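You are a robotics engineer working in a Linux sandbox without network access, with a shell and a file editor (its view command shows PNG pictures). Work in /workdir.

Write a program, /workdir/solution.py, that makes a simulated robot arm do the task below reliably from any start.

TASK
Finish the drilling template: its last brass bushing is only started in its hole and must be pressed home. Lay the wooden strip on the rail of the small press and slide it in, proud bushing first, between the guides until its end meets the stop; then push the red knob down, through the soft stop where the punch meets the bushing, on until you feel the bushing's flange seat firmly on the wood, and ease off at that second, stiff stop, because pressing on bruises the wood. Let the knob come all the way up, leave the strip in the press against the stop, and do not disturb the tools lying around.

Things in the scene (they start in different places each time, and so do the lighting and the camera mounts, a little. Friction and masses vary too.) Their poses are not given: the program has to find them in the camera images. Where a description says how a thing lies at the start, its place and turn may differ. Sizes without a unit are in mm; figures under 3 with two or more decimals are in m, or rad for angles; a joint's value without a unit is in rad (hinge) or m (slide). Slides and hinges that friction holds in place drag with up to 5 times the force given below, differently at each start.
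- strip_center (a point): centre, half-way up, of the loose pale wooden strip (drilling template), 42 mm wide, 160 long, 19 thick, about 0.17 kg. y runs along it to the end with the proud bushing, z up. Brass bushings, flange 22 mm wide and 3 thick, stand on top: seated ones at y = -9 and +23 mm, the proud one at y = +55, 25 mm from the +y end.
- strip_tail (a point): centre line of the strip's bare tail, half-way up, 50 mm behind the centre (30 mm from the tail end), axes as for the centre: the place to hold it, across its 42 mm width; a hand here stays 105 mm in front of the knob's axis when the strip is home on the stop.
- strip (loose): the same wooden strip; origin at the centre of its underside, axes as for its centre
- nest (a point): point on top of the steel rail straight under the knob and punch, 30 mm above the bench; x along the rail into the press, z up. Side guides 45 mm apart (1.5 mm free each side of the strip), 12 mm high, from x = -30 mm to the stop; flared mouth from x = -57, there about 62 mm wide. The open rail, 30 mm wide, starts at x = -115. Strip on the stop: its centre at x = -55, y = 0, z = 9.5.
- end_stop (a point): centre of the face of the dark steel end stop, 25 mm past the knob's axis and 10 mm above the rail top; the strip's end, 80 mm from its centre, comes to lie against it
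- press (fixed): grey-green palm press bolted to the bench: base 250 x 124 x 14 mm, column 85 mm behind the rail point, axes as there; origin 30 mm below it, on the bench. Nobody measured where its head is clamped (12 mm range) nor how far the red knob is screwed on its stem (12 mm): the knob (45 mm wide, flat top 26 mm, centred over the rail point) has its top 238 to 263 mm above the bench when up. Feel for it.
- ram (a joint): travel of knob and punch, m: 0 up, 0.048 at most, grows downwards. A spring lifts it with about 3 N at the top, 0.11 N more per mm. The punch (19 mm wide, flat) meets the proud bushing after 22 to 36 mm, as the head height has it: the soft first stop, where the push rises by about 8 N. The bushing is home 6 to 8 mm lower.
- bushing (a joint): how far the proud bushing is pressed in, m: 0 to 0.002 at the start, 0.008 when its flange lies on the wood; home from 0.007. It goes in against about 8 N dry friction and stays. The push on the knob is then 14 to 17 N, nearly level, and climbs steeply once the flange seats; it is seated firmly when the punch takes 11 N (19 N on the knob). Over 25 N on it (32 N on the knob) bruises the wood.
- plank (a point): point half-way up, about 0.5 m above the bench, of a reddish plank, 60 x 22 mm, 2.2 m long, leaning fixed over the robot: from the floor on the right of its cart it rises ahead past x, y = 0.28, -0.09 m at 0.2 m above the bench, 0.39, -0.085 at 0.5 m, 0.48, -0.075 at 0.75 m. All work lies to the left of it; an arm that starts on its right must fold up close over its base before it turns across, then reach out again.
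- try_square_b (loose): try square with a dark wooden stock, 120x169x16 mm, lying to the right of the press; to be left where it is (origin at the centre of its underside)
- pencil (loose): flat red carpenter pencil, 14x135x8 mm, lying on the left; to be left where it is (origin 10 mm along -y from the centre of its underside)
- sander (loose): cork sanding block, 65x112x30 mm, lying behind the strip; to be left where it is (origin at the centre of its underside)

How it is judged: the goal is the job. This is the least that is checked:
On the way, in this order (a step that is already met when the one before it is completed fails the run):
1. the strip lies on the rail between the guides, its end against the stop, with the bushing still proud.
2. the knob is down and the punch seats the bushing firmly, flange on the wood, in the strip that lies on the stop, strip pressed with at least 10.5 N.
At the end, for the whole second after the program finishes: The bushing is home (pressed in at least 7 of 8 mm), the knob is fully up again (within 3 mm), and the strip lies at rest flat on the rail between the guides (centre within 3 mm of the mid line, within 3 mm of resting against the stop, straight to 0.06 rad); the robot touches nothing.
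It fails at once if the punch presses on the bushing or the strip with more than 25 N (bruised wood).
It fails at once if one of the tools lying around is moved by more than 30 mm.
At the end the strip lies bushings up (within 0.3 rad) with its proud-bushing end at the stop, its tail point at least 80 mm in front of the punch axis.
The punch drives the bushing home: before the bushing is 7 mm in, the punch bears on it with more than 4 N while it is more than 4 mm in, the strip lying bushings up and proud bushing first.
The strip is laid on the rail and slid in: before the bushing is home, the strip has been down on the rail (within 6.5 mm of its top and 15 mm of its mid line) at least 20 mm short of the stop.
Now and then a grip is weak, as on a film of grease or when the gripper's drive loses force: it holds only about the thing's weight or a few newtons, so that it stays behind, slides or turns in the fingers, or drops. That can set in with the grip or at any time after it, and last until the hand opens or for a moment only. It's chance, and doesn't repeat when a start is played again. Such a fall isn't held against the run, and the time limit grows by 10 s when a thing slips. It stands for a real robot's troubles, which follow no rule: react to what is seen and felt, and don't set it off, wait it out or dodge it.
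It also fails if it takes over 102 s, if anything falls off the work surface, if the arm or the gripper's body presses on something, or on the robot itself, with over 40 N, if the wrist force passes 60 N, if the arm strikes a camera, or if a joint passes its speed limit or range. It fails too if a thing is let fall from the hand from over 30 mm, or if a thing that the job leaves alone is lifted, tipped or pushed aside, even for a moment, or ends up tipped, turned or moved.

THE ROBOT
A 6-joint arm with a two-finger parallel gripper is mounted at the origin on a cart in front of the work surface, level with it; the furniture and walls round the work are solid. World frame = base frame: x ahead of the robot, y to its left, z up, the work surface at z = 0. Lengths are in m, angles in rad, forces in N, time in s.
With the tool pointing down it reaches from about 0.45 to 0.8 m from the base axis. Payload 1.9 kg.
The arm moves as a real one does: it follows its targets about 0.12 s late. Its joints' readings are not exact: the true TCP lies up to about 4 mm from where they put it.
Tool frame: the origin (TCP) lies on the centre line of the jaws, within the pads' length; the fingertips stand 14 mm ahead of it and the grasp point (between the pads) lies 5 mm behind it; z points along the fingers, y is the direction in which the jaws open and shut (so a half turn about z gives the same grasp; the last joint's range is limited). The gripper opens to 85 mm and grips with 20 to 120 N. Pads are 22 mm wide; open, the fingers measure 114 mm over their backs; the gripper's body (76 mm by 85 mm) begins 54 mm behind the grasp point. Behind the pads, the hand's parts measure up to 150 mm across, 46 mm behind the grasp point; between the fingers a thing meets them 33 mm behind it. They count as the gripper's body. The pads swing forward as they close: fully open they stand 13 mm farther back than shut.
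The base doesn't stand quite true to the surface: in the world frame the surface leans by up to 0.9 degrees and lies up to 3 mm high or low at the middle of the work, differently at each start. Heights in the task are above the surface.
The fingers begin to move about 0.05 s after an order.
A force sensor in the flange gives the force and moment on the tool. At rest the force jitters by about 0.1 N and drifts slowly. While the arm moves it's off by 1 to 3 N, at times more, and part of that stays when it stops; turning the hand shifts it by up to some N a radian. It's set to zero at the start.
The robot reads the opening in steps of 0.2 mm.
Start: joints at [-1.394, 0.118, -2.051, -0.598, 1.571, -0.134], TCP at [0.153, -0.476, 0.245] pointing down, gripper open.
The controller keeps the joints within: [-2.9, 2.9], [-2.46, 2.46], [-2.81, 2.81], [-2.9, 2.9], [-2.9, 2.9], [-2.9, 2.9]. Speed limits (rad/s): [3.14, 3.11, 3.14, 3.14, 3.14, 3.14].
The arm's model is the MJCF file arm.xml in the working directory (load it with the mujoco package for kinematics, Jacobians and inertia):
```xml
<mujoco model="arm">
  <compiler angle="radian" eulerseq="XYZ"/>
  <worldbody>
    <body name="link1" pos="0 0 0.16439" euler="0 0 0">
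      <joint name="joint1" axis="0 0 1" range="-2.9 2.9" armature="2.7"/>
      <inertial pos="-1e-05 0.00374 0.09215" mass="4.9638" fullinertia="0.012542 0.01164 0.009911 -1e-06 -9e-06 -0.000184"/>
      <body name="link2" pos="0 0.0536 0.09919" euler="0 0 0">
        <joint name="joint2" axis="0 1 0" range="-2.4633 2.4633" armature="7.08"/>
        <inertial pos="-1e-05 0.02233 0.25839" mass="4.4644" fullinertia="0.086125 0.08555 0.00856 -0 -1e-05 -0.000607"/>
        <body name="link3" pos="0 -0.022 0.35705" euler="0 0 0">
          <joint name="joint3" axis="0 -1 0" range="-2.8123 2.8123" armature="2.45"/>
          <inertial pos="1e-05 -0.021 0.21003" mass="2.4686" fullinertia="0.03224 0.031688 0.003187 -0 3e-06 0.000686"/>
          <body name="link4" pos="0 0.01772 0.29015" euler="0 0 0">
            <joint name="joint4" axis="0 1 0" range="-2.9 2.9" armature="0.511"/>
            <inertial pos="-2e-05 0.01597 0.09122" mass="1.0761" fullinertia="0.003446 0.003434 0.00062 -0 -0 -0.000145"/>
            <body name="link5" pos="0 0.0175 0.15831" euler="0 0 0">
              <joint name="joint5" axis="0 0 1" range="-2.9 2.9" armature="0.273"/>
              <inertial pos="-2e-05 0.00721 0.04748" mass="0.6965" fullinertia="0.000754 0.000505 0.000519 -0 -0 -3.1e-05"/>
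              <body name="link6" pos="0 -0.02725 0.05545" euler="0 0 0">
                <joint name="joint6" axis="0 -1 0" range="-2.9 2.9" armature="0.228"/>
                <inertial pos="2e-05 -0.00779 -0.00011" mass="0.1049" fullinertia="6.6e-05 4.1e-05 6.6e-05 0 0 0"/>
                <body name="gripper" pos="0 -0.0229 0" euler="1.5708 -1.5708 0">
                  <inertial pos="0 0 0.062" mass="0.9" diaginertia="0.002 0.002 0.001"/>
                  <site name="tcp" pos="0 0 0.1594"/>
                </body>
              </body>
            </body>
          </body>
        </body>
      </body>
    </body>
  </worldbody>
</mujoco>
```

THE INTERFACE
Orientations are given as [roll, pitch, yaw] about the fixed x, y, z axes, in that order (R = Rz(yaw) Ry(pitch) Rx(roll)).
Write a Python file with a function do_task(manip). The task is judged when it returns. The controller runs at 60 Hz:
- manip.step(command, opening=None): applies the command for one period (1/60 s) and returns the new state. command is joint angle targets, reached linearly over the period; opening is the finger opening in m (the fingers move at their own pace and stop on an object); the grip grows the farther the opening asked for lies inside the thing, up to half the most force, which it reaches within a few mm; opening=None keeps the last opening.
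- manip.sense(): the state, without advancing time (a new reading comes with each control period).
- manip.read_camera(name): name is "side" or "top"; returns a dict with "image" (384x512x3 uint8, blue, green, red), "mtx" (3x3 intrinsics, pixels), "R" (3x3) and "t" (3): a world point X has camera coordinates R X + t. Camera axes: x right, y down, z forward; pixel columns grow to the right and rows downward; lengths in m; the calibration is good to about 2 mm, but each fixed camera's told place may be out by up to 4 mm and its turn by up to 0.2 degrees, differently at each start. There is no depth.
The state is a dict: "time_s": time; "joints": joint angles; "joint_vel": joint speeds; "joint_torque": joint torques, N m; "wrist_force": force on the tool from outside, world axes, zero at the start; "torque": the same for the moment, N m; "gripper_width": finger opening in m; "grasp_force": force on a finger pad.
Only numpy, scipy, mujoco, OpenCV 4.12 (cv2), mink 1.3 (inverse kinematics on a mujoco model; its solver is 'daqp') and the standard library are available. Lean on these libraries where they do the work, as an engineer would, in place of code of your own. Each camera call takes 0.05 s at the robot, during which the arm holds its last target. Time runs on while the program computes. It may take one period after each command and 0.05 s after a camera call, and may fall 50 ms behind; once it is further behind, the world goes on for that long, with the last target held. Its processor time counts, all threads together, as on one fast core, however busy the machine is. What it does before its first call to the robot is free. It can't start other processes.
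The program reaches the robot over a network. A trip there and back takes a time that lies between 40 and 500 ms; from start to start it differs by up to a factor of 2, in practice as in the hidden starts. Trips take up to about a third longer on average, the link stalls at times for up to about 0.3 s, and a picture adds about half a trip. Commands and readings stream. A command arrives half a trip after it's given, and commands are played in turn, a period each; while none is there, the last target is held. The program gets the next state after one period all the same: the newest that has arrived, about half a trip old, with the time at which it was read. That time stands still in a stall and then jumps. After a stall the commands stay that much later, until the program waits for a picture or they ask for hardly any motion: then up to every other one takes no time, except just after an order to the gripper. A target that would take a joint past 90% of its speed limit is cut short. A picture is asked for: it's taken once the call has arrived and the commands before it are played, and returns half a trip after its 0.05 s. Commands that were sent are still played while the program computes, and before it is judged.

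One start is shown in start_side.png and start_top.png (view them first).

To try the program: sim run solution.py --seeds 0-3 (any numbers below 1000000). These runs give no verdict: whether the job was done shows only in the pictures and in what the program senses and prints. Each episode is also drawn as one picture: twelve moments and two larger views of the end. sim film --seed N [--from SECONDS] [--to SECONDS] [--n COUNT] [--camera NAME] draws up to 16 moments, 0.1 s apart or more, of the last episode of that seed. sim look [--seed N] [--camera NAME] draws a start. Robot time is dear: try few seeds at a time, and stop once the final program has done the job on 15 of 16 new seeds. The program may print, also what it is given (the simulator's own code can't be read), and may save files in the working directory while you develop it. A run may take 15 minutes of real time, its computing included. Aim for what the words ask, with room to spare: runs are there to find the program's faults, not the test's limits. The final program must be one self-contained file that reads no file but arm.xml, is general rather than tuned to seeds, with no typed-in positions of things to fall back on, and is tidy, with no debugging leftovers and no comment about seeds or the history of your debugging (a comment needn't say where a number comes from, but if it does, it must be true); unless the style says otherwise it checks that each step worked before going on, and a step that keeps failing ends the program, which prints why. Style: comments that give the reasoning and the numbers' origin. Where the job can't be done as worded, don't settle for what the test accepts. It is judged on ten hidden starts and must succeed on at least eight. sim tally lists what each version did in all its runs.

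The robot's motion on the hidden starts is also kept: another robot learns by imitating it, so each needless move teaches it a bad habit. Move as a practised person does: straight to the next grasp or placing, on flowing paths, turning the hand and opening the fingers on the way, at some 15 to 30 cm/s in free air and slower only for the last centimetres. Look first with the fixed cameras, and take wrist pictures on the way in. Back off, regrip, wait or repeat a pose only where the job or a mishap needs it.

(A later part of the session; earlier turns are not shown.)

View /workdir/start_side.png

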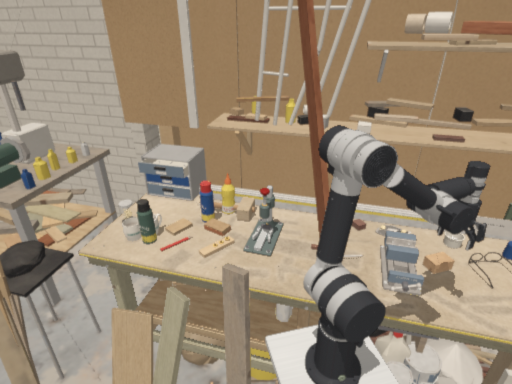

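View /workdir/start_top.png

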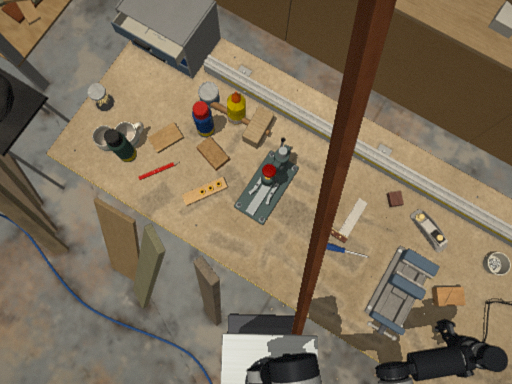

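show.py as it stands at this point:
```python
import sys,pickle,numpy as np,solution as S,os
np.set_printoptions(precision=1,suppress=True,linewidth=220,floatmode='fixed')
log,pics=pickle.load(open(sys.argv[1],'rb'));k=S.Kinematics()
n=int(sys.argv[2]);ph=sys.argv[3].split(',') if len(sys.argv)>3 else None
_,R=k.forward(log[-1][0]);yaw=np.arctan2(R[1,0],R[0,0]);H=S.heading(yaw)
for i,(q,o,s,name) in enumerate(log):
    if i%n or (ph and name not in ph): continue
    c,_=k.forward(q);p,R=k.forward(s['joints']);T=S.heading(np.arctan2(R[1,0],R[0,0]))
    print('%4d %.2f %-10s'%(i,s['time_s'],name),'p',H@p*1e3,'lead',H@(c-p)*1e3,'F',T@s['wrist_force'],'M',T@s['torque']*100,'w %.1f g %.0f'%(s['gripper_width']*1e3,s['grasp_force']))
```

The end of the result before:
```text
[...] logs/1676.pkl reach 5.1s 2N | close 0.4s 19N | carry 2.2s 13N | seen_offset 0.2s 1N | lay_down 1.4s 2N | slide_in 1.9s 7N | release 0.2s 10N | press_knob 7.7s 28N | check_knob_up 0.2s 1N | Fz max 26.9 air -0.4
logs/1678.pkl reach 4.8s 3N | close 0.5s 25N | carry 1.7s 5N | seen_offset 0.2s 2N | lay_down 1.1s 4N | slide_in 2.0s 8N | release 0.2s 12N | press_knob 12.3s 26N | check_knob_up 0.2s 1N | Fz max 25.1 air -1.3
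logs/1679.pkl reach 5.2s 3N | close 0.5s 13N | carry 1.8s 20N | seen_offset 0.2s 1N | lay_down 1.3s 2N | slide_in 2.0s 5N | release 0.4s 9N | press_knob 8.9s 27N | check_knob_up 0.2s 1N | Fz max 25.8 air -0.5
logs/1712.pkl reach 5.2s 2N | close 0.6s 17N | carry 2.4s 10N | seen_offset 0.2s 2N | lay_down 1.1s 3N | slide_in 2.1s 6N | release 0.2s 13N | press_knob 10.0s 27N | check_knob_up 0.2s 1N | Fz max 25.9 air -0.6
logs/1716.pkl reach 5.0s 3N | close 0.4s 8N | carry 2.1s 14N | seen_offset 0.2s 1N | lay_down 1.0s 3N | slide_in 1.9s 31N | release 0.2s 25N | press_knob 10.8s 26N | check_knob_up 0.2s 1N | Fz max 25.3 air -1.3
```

```bash
cd /workdir; python3 show.py logs/1716.pkl 5 slide_in,release | cut -c1-130; python3 show.py logs/1678.pkl 15 press_knob | cut -c1-100; for f in 1675 1678 1679 1712; do python3 show.py logs/$f.pkl 1 close,carry | awk '{w=$(NF-2)} w<56 && n<9 {print; n++}' | cut -c1-140; echo; done
cat > kn.py <<'E'
import sys,pickle,numpy as np,solution as S
k=S.Kinematics()
for f in sys.argv[1:]:
    log,pics=pickle.load(open(f,'rb'));top=S.View(pics[0][2]);pr,px=S.find_press(top);kn,_=S.find_knob(top,S.View(pics[1][2]),px)
    P=[r[2] for r in log if r[3]=='press_knob'];Fz=np.array([s['wrist_force'][2] for s in P]);T=[k.forward(s['joints']) for s in P]
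    z=np.array([min((p+R@[x,y,.014])[2] for x in(-.011,.011) for y in(-.007,.007)) for p,R in T]);i=z.argmax();air=np.median(Fz[i-10:i+15])
    j=i+10+np.argmax(Fz[i+10:]-air>2.5);m=np.argmax(Fz-air>10)
    print(f,'cam %.1f top %.1f soft %.1f seat %.1f'%(kn[2]*1e3,z[j]*1e3,z[m]*1e3,z[i:].min()*1e3))
E
python3 kn.py logs/*
```

```text
 530 9.46 slide_in   p [466.2 242.6  50.2] lead [-0.2 -0.0 -2.0] F [-1.5  1.3  1.2] M [ 5.6 -0.1 -0.9] w 40.6 g 60
 535 9.54 slide_in   p [466.3 242.6  49.6] lead [ 0.5 -0.1 -1.1] F [-1.4  1.2  2.3] M [ 5.8 -4.9 -1.5] w 40.6 g 60
 540 9.62 slide_in   p [466.3 242.6  48.9] lead [ 4.3 -0.1  0.5] F [-2.0  1.3  3.6] M [ 6.3 -6.5 -0.2] w 40.6 g 61
 545 9.71 slide_in   p [466.2 242.5  48.6] lead [10.1 -0.1  1.5] F [-0.9  1.7  4.0] M [ 17.4 -27.8   3.4] w 40.6 g 60
 550 9.79 slide_in   p [467.7 242.5  49.1] lead [14.4 -0.2  1.3] F [-2.5  1.3  3.1] M [10.7 -0.1  0.9] w 40.6 g 60
 555 9.88 slide_in   p [472.2 242.4  49.7] lead [15.8 -0.2  1.1] F [-1.9  1.0  2.3] M [9.7 0.6 0.9] w 40.6 g 60
 560 9.96 slide_in   p [478.3 242.4  50.3] lead [15.5 -0.3  0.6] F [-1.6  1.6  1.2] M [ 9.0  0.7 -0.6] w 40.6 g 60
 565 10.04 slide_in   p [484.3 242.4  50.6] lead [15.4 -0.3  0.5] F [-3.4  3.6  1.2] M [54.5 26.3 28.6] w 40.6 g 60
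 570 10.12 slide_in   p [489.1 242.8  50.3] lead [16.3 -0.8  0.9] F [-2.8  4.0  2.5] M [49.7  7.0 23.1] w 40.6 g 60
 575 10.21 slide_in   p [495.7 242.9  51.0] lead [15.6 -1.0  0.3] F [-2.4  4.9  0.7] M [70.6 17.1 39.6] w 40.6 g 59
 580 10.29 slide_in   p [501.6 242.7  51.1] lead [15.6 -0.9  0.3] F [-2.1  5.4  0.6] M [86.4 20.5 49.5] w 40.6 g 59
 585 10.38 slide_in   p [507.4 242.6  51.1] lead [15.6 -0.9  0.2] F [-2.1  5.7  0.2] M [92.4 23.6 53.1] w 40.6 g 59
 590 10.46 slide_in   p [513.2 242.5  51.2] lead [15.6 -0.8  0.2] F [-2.5  6.3  0.3] M [98.4 25.7 57.3] w 40.6 g 59
 595 10.53 slide_in   p [518.4 242.4  51.3] lead [16.0 -0.8  0.2] F [-2.7  6.3  0.5] M [104.7  27.4  60.4] w 40.6 g 59
 600 10.63 slide_in   p [525.4 242.3  51.3] lead [12.2 -0.8  0.1] F [-2.4  6.2 -0.1] M [104.7  28.9  61.9] w 40.6 g 59
 605 10.71 slide_in   p [530.6 242.2  51.3] lead [ 7.5 -0.7  0.1] F [-2.4  6.2 -0.1] M [108.0  28.8  62.6] w 40.6 g 59
 610 10.79 slide_in   p [535.4 242.2  51.4] lead [ 2.7 -0.6  0.1] F [-2.3  6.3 -0.1] M [110.2  26.0  64.4] w 40.6 g 59
 615 10.88 slide_in   p [537.6 242.1  51.4] lead [ 0.8 -0.6  0.1] F [-2.2  6.7  0.6] M [112.2  30.1  64.9] w 40.6 g 59
 620 10.96 slide_in   p [538.1 242.1  51.3] lead [ 1.2 -0.6  0.1] F [-2.6  6.7  0.7] M [110.7  32.7  62.5] w 40.6 g 59
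 625 11.04 slide_in   p [538.2 242.1  51.4] lead [ 1.6 -0.6  0.1] F [-2.6  6.6 -0.0] M [107.5  30.8  62.6] w 40.6 g 59
 630 11.12 slide_in   p [538.7 242.1  51.4] lead [ 1.5 -0.6  0.1] F [-2.7  6.5  0.6] M [106.9  32.0  61.7] w 40.6 g 59
 635 11.21 slide_in   p [539.5 242.1  51.4] lead [ 1.3 -0.6  0.1] F [-2.6  6.5  0.2] M [107.2  32.4  62.2] w 40.6 g 59
 640 11.29 slide_in   p [539.9 242.1  51.3] lead [ 1.4 -0.6  0.1] F [-4.9  5.8  2.1] M [100.0  76.1  59.6] w 40.6 g 59
 645 11.38 release    p [540.0 242.2  51.3] lead [ 0.7 -0.7  0.2] F [-12.1   4.4   8.5] M [ 68.4 211.3  46.5] w 40.6 g 60
 650 11.46 release    p [540.1 242.2  51.2] lead [ 0.6 -0.7  0.2] F [-19.1   2.9  14.6] M [ 35.7 347.5  31.4] w 40.6 g 61
 655 11.54 release    p [540.4 241.5  51.0] lead [ 0.3 -0.0  0.4] F [-0.6  1.1  1.1] M [ 3.1 -5.0 -0.2] w 45.3 g 0
 645 11.34 press_knob p [465.0 277.5  49.7] lead [0.0 0.2 4.6] F [-2.3 -1.1  0.4] M [-0.4  7.3 -4.2]
 660 11.59 press_knob p [464.5 276.9  56.6] lead [ 0.5  0.7 34.8] F [-1.6 -1.4 -0.9] M [ 2.7  4.3 -2
 675 11.84 press_knob p [466.7 274.0  99.0] lead [-1.7  3.6 37.2] F [-0.4 -1.2 -0.4] M [ 3.7  4.1 -3
 690 12.09 press_knob p [466.8 274.0 142.7] lead [-1.8  3.6 47.1] F [-1.6 -1.3 -1.2] M [20.9 10.4 -2
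 705 12.22 press_knob p [465.9 274.3 169.0] lead [ 1.2  3.3 89.8] F [-1.9 -1.0 -1.6] M [27.1 14.6 -3
 720 12.59 press_knob p [465.0 274.0 229.0] lead [26.7  2.7 73.0] F [-1.0 -2.3 -3.3] M [33.9 18.4 -4
 735 12.85 press_knob p [480.4 277.9 291.0] lead [59.6 -3.0 18.1] F [-3.1 -1.9 -2.0] M [30.9 17.5 -6
 750 13.10 press_knob p [521.3 276.5 312.4] lead [ 53.8  -2.9 -14.0] F [-2.0 -1.8 -0.2] M [26.0 14.9
 765 13.34 press_knob p [563.1 274.0 305.1] lead [ 14.7  -0.5 -27.6] F [-0.7 -1.9 -1.4] M [26.3 12.8
 780 13.60 press_knob p [578.1 274.2 287.5] lead [ -0.3  -0.8 -25.9] F [-1.8 -1.1 -0.4] M [24.4 14.6
 795 13.84 press_knob p [577.9 274.0 269.0] lead [ -0.1  -0.5 -19.5] F [-3.9 -1.1  5.2] M [ -1.7  45
 810 14.09 press_knob p [577.9 274.0 255.3] lead [ -0.2  -0.5 -10.6] F [-5.3 -0.9  5.7] M [ -9.3  60
 825 14.34 press_knob p [578.4 274.2 248.2] lead [-0.8 -0.7 -7.3] F [-13.8  -1.7  16.7] M [-102.8  1
 840 14.59 press_knob p [578.5 274.3 245.8] lead [-1.2 -0.8 -5.9] F [-16.0  -2.2  19.5] M [-132.4  2
 855 14.84 press_knob p [578.4 274.2 244.0] lead [-1.4 -0.7 -4.3] F [-14.1  -1.8  18.6] M [-112.9  1
 870 15.10 press_knob p [578.2 274.1 243.7] lead [-1.6 -0.6 -4.3] F [-12.7  -0.9  18.8] M [-101.3  1
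 885 15.34 press_knob p [578.1 274.1 243.4] lead [-1.8 -0.5 -4.2] F [-11.0  -0.3  18.9] M [-88.6 127
 900 15.59 press_knob p [578.0 274.0 243.2] lead [-1.9 -0.5 -4.3] F [-10.2   0.0  18.9] M [-80.3 111
 915 15.85 press_knob p [578.0 274.0 243.0] lead [-2.0 -0.4 -4.4] F [-9.3  0.6 18.8] M [-73.5  96.4 
 930 16.10 press_knob p [577.9 274.0 242.9] lead [-2.2 -0.3 -4.6] F [-8.8  0.9 18.6] M [-67.5  84.4 
 945 16.34 press_knob p [577.9 273.9 242.7] lead [-2.3 -0.2 -4.7] F [-8.0  0.9 18.7] M [-62.5  74.4 
 960 16.59 press_knob p [577.8 273.9 242.6] lead [-2.4 -0.1 -4.9] F [-7.6  1.4 18.6] M [-58.8  65.2 
 975 16.84 press_knob p [577.8 273.9 242.5] lead [-2.5  0.0 -5.1] F [-6.9  1.6 18.8] M [-54.2  57.5 
 990 17.05 press_knob p [577.8 273.9 242.4] lead [-2.6  0.1 -5.3] F [-6.8  1.8 18.9] M [-51.6  51.9 
1005 17.34 press_knob p [577.7 273.9 242.4] lead [-2.7  0.2 -5.5] F [-6.6  1.8 18.8] M [-50.0  47.5 
1020 17.59 press_knob p [577.7 273.8 242.3] lead [-2.8  0.3 -5.7] F [-6.2  2.2 18.8] M [-46.5  40.4 
1035 17.84 press_knob p [577.7 273.8 242.2] lead [-2.9  0.5 -5.9] F [-6.0  2.1 18.7] M [-43.1  36.3 
1050 18.10 press_knob p [577.7 273.8 242.1] lead [-3.0  0.6 -6.1] F [-5.6  2.2 19.0] M [-43.1  32.8 
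1065 18.34 press_knob p [577.6 273.8 241.6] lead [-3.1  0.7 -5.9] F [-5.8  2.2 18.9] M [-41.9  28.6 
1080 18.59 press_knob p [577.6 273.8 241.4] lead [-3.2  0.8 -5.9] F [-5.4  2.5 19.1] M [-41.2  25.9 
1095 18.84 press_knob p [577.6 273.8 241.1] lead [-3.2  0.9 -5.9] F [-5.4  2.5 19.0] M [-39.3  22.7 
1110 19.10 press_knob p [577.6 273.8 240.9] lead [-3.3  1.0 -6.0] F [-5.1  2.5 18.8] M [-37.4  20.0 
1125 19.34 press_knob p [577.6 273.8 240.6] lead [-3.4  1.1 -6.0] F [-4.9  2.8 18.9] M [-37.6  17.9 
1140 19.59 press_knob p [577.6 273.8 240.4] lead [-3.5  1.3 -6.0] F [-4.7  2.7 19.0] M [-36.1  16.1 
1155 19.84 press_knob p [577.6 273.8 240.2] lead [-3.6  1.4 -6.1] F [-5.2  2.8 19.6] M [-40.5  19.4 
1170 20.09 press_knob p [577.6 273.8 240.1] lead [-3.7  1.5 -6.3] F [-5.7  2.6 20.5] M [-50.0  27.1 
1185 20.34 press_knob p [577.7 273.8 240.1] lead [-3.9  1.6 -6.5] F [-6.5  3.0 21.3] M [-48.4  36.0 
1200 20.59 press_knob p [577.7 273.8 240.1] lead [-4.0  1.7 -6.6] F [-6.5  3.2 21.9] M [-50.6  35.8 
1215 20.84 press_knob p [577.6 273.9 240.1] lead [-4.0  1.7 -6.8] F [-5.7  2.0 21.6] M [-66.7  21.7 
1230 21.09 press_knob p [577.6 273.9 240.1] lead [-4.1  1.8 -6.9] F [-5.5  1.9 21.9] M [-72.1  17.8 
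1245 21.34 press_knob p [577.6 273.9 240.1] lead [-4.2  1.9 -7.0] F [-5.5  1.5 22.1] M [-78.6  14.0 
1260 21.60 press_knob p [577.6 273.9 240.1] lead [-4.3  1.9 -7.2] F [-5.1  1.3 22.4] M [-83.1  10.9 
1275 21.84 press_knob p [577.5 274.0 240.0] lead [-4.3  2.0 -7.3] F [-5.1  1.0 22.5] M [-88.4   7.2 
1290 22.09 press_knob p [577.5 274.0 240.0] lead [-4.3  2.0 -5.9] F [-5.0  0.7 22.6] M [-92.7   4.0 
1305 22.35 press_knob p [577.4 273.9 240.0] lead [-3.9  1.9  2.4] F [-2.8  2.7 24.7] M [-74.7 -45.3 
1320 22.60 press_knob p [575.6 272.9 242.1] lead [-1.5  2.6 10.7] F [3.6 1.6 4.7] M [  39.6 -100.0  
1335 22.84 press_knob p [575.7 273.0 252.2] lead [-0.8  2.1 14.4] F [2.4 1.1 3.6] M [ 30.3 -72.9  30
1350 23.10 press_knob p [575.8 273.0 268.2] lead [ 0.3  1.3 17.1] F [ 0.7 -1.1  1.7] M [ 19.6 -37.6 
1365 23.35 press_knob p [575.9 273.8 288.7] lead [ 1.7 -0.2 18.9] F [-2.0 -1.8 -1.6] M [28.9 13.8 -3
 334 6.04 close      p [351.0 604.6  19.0] lead [ 0.0 -0.0 -0.5] F [0.1 0.4 0.3] M [ 1.2  0.7 -0.4] w 53.7 g 0
 335 6.06 close      p [351.0 604.7  19.0] lead [ 0.0 -0.1 -0.5] F [0.1 0.4 0.1] M [ 0.6  0.5 -0.1] w 51.4 g 0
 336 6.08 close      p [351.1 604.7  19.1] lead [-0.0 -0.1 -0.6] F [0.2 0.0 0.7] M [-0.1  0.4 -0.1] w 48.8 g 0
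 337 6.09 close      p [351.1 604.8  19.2] lead [-0.1 -0.2 -0.7] F [0.1 0.9 0.5] M [ 6.4  0.2 -0.0] w 46.3 g 0
 338 6.11 close      p [351.2 604.8  19.2] lead [-0.1 -0.3 -0.7] F [-0.0  0.8  0.6] M [10.6  1.2  0.9] w 43.9 g 0
 339 6.12 close      p [351.3 605.0  19.5] lead [-0.2 -0.4 -1.0] F [ 0.2 -0.8 15.8] M [-18.5   2.8   5.1] w 41.6 g 31
 340 6.14 close      p [351.4 605.2  19.8] lead [-0.4 -0.6 -1.3] F [0.3 1.3 2.5] M [11.9 -0.1  2.5] w 40.8 g 62
 341 6.16 carry      p [351.5 605.3  19.8] lead [-0.4 -0.7 -1.3] F [-0.0 -1.5  1.8] M [-36.9   5.0  -6.1] w 40.8 g 62
 342 6.17 carry      p [351.5 605.3  19.8] lead [-0.5 -0.8 -1.3] F [ 0.1  0.5 -0.1] M [ 2.3  1.7 -0.9] w 40.8 g 61

 312 5.58 close      p [352.9 457.8  18.6] lead [ 0.2  0.3 -0.1] F [-1.3 -1.1  0.5] M [-5.3  6.0 -1.5] w 52.5 g 0
 313 5.60 close      p [353.0 457.9  18.7] lead [ 0.2  0.2 -0.2] F [-1.8 -1.3  0.4] M [-4.4  5.9 -2.3] w 50.2 g 0
 314 5.62 close      p [353.0 457.9  18.8] lead [ 0.1  0.1 -0.3] F [-1.6 -0.8  0.7] M [-4.2  5.2 -2.1] w 47.6 g 0
 315 5.63 close      p [353.0 458.0  18.8] lead [ 0.1  0.1 -0.3] F [-1.4 -0.8  0.5] M [-3.9  5.3 -2.1] w 45.1 g 0
 316 5.64 close      p [353.1 458.0  18.8] lead [ 0.1  0.1 -0.3] F [-1.8 -1.0  0.4] M [-3.7  4.7 -2.0] w 43.9 g 0
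 317 5.66 close      p [353.1 458.1  19.0] lead [-0.0 -0.0 -0.5] F [-5.9 -6.9 23.3] M [-113.1   80.7  -13.5] w 41.6 g 22
 318 5.67 close      p [353.4 458.4  19.3] lead [-0.2 -0.3 -0.8] F [-1.1  1.6  4.4] M [20.7  6.4 -0.3] w 40.8 g 63
 319 5.69 carry      p [353.4 458.4  19.3] lead [-0.3 -0.4 -0.8] F [-2.6 -2.0  0.4] M [-22.4  20.6  -5.4] w 40.8 g 63
 320 5.71 carry      p [353.5 458.5  19.4] lead [-0.3 -0.4 -0.9] F [-1.3 -0.6 -0.1] M [ 0.7  7.6 -2.0] w 40.8 g 63

 331 6.02 close      p [314.7 637.7  19.0] lead [-0.0 -0.1 -0.5] F [0.1 0.1 0.4] M [ 1.6  0.0 -0.1] w 53.7 g 0
 332 6.03 close      p [314.7 637.7  19.0] lead [-0.0 -0.1 -0.5] F [-0.1  0.1  0.4] M [ 0.5 -0.1 -0.2] w 52.5 g 0
 333 6.04 close      p [314.8 637.8  19.1] lead [-0.1 -0.1 -0.6] F [-0.2  2.7  2.9] M [86.0  2.5 -0.3] w 50.2 g 3
 334 6.06 close      p [314.9 638.0  19.5] lead [-0.2 -0.4 -1.0] F [-1.0 -0.0  4.4] M [28.8 13.7 -3.8] w 47.6 g 3
 335 6.08 close      p [315.1 638.4  19.8] lead [-0.5 -0.7 -1.3] F [0.2 4.9 6.4] M [119.1  -2.6  -1.1] w 45.1 g 3
 336 6.10 close      p [315.5 638.8  20.4] lead [-0.8 -1.2 -1.9] F [ 1.2 -0.2 13.2] M [ 22.6 -28.4 -17.9] w 41.6 g 33
 337 6.12 close      p [315.6 639.0  20.6] lead [-0.9 -1.4 -2.1] F [0.7 0.6 3.1] M [ 5.5 -4.4 -2.5] w 40.8 g 62
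 338 6.12 carry      p [315.6 639.0  20.6] lead [-0.9 -1.4 -2.1] F [ 1.8 -3.1 15.5] M [-59.8 -36.9  -0.5] w 40.8 g 64
 339 6.15 carry      p [315.6 639.1  20.6] lead [-0.9 -1.4 -2.1] F [ 0.2 -0.3  5.4] M [-18.7  -8.4  -1.1] w 40.8 g 62

 338 5.99 close      p [432.6 564.7  18.8] lead [ 0.0  0.1 -0.3] F [-0.3 -0.5  0.3] M [0.9 0.6 1.3] w 53.7 g 0
 339 6.01 close      p [432.7 564.7  18.9] lead [-0.0  0.0 -0.4] F [-0.3 -0.3  0.7] M [1.8 1.4 1.1] w 51.4 g 0
 340 6.02 close      p [432.7 564.8  18.9] lead [-0.0  0.0 -0.4] F [-0.3 -0.2  0.7] M [0.9 1.3 0.9] w 50.2 g 0
 341 6.04 close      p [432.7 564.8  19.0] lead [-0.1 -0.1 -0.5] F [-0.1 -0.8  0.6] M [-0.1 -0.7  1.0] w 46.3 g 0
 342 6.06 close      p [432.8 564.9  19.1] lead [-0.1 -0.1 -0.6] F [-0.3 -0.4  0.5] M [2.9 0.9 1.3] w 43.9 g 0
 343 6.08 close      p [432.9 565.0  19.2] lead [-0.2 -0.2 -0.7] F [ 1.6 -2.2 16.6] M [-17.5 -22.2   8.2] w 41.6 g 25
 344 6.09 close      p [433.1 565.2  19.6] lead [-0.4 -0.4 -1.1] F [-0.0  0.0  3.5] M [10.0  0.9  2.1] w 40.6 g 63
 345 6.11 carry      p [433.1 565.3  19.6] lead [-0.5 -0.5 -1.1] F [ 1.0 -2.2  6.0] M [-44.8 -17.8  -2.5] w 40.6 g 63
 346 6.12 carry      p [433.2 565.3  19.7] lead [-0.5 -0.6 -1.2] F [-0.3 -0.2  0.4] M [ 1.3  2.6 -0.2] w 40.6 g 62

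logs/1675.pkl cam 250.5 top 261.3 soft 229.0 seat 221.3
logs/1676.pkl cam 246.2 top 255.0 soft 228.7 seat 221.3
logs/1678.pkl cam 253.7 top 260.8 soft 230.8 seat 222.3
logs/1679.pkl cam 236.6 top 248.7 soft 226.3 seat 218.6
logs/1712.pkl cam 240.6 top 246.5 soft 220.4 seat 212.6
logs/1716.pkl cam 237.7 top 258.5 soft 226.4 seat 218.0
```

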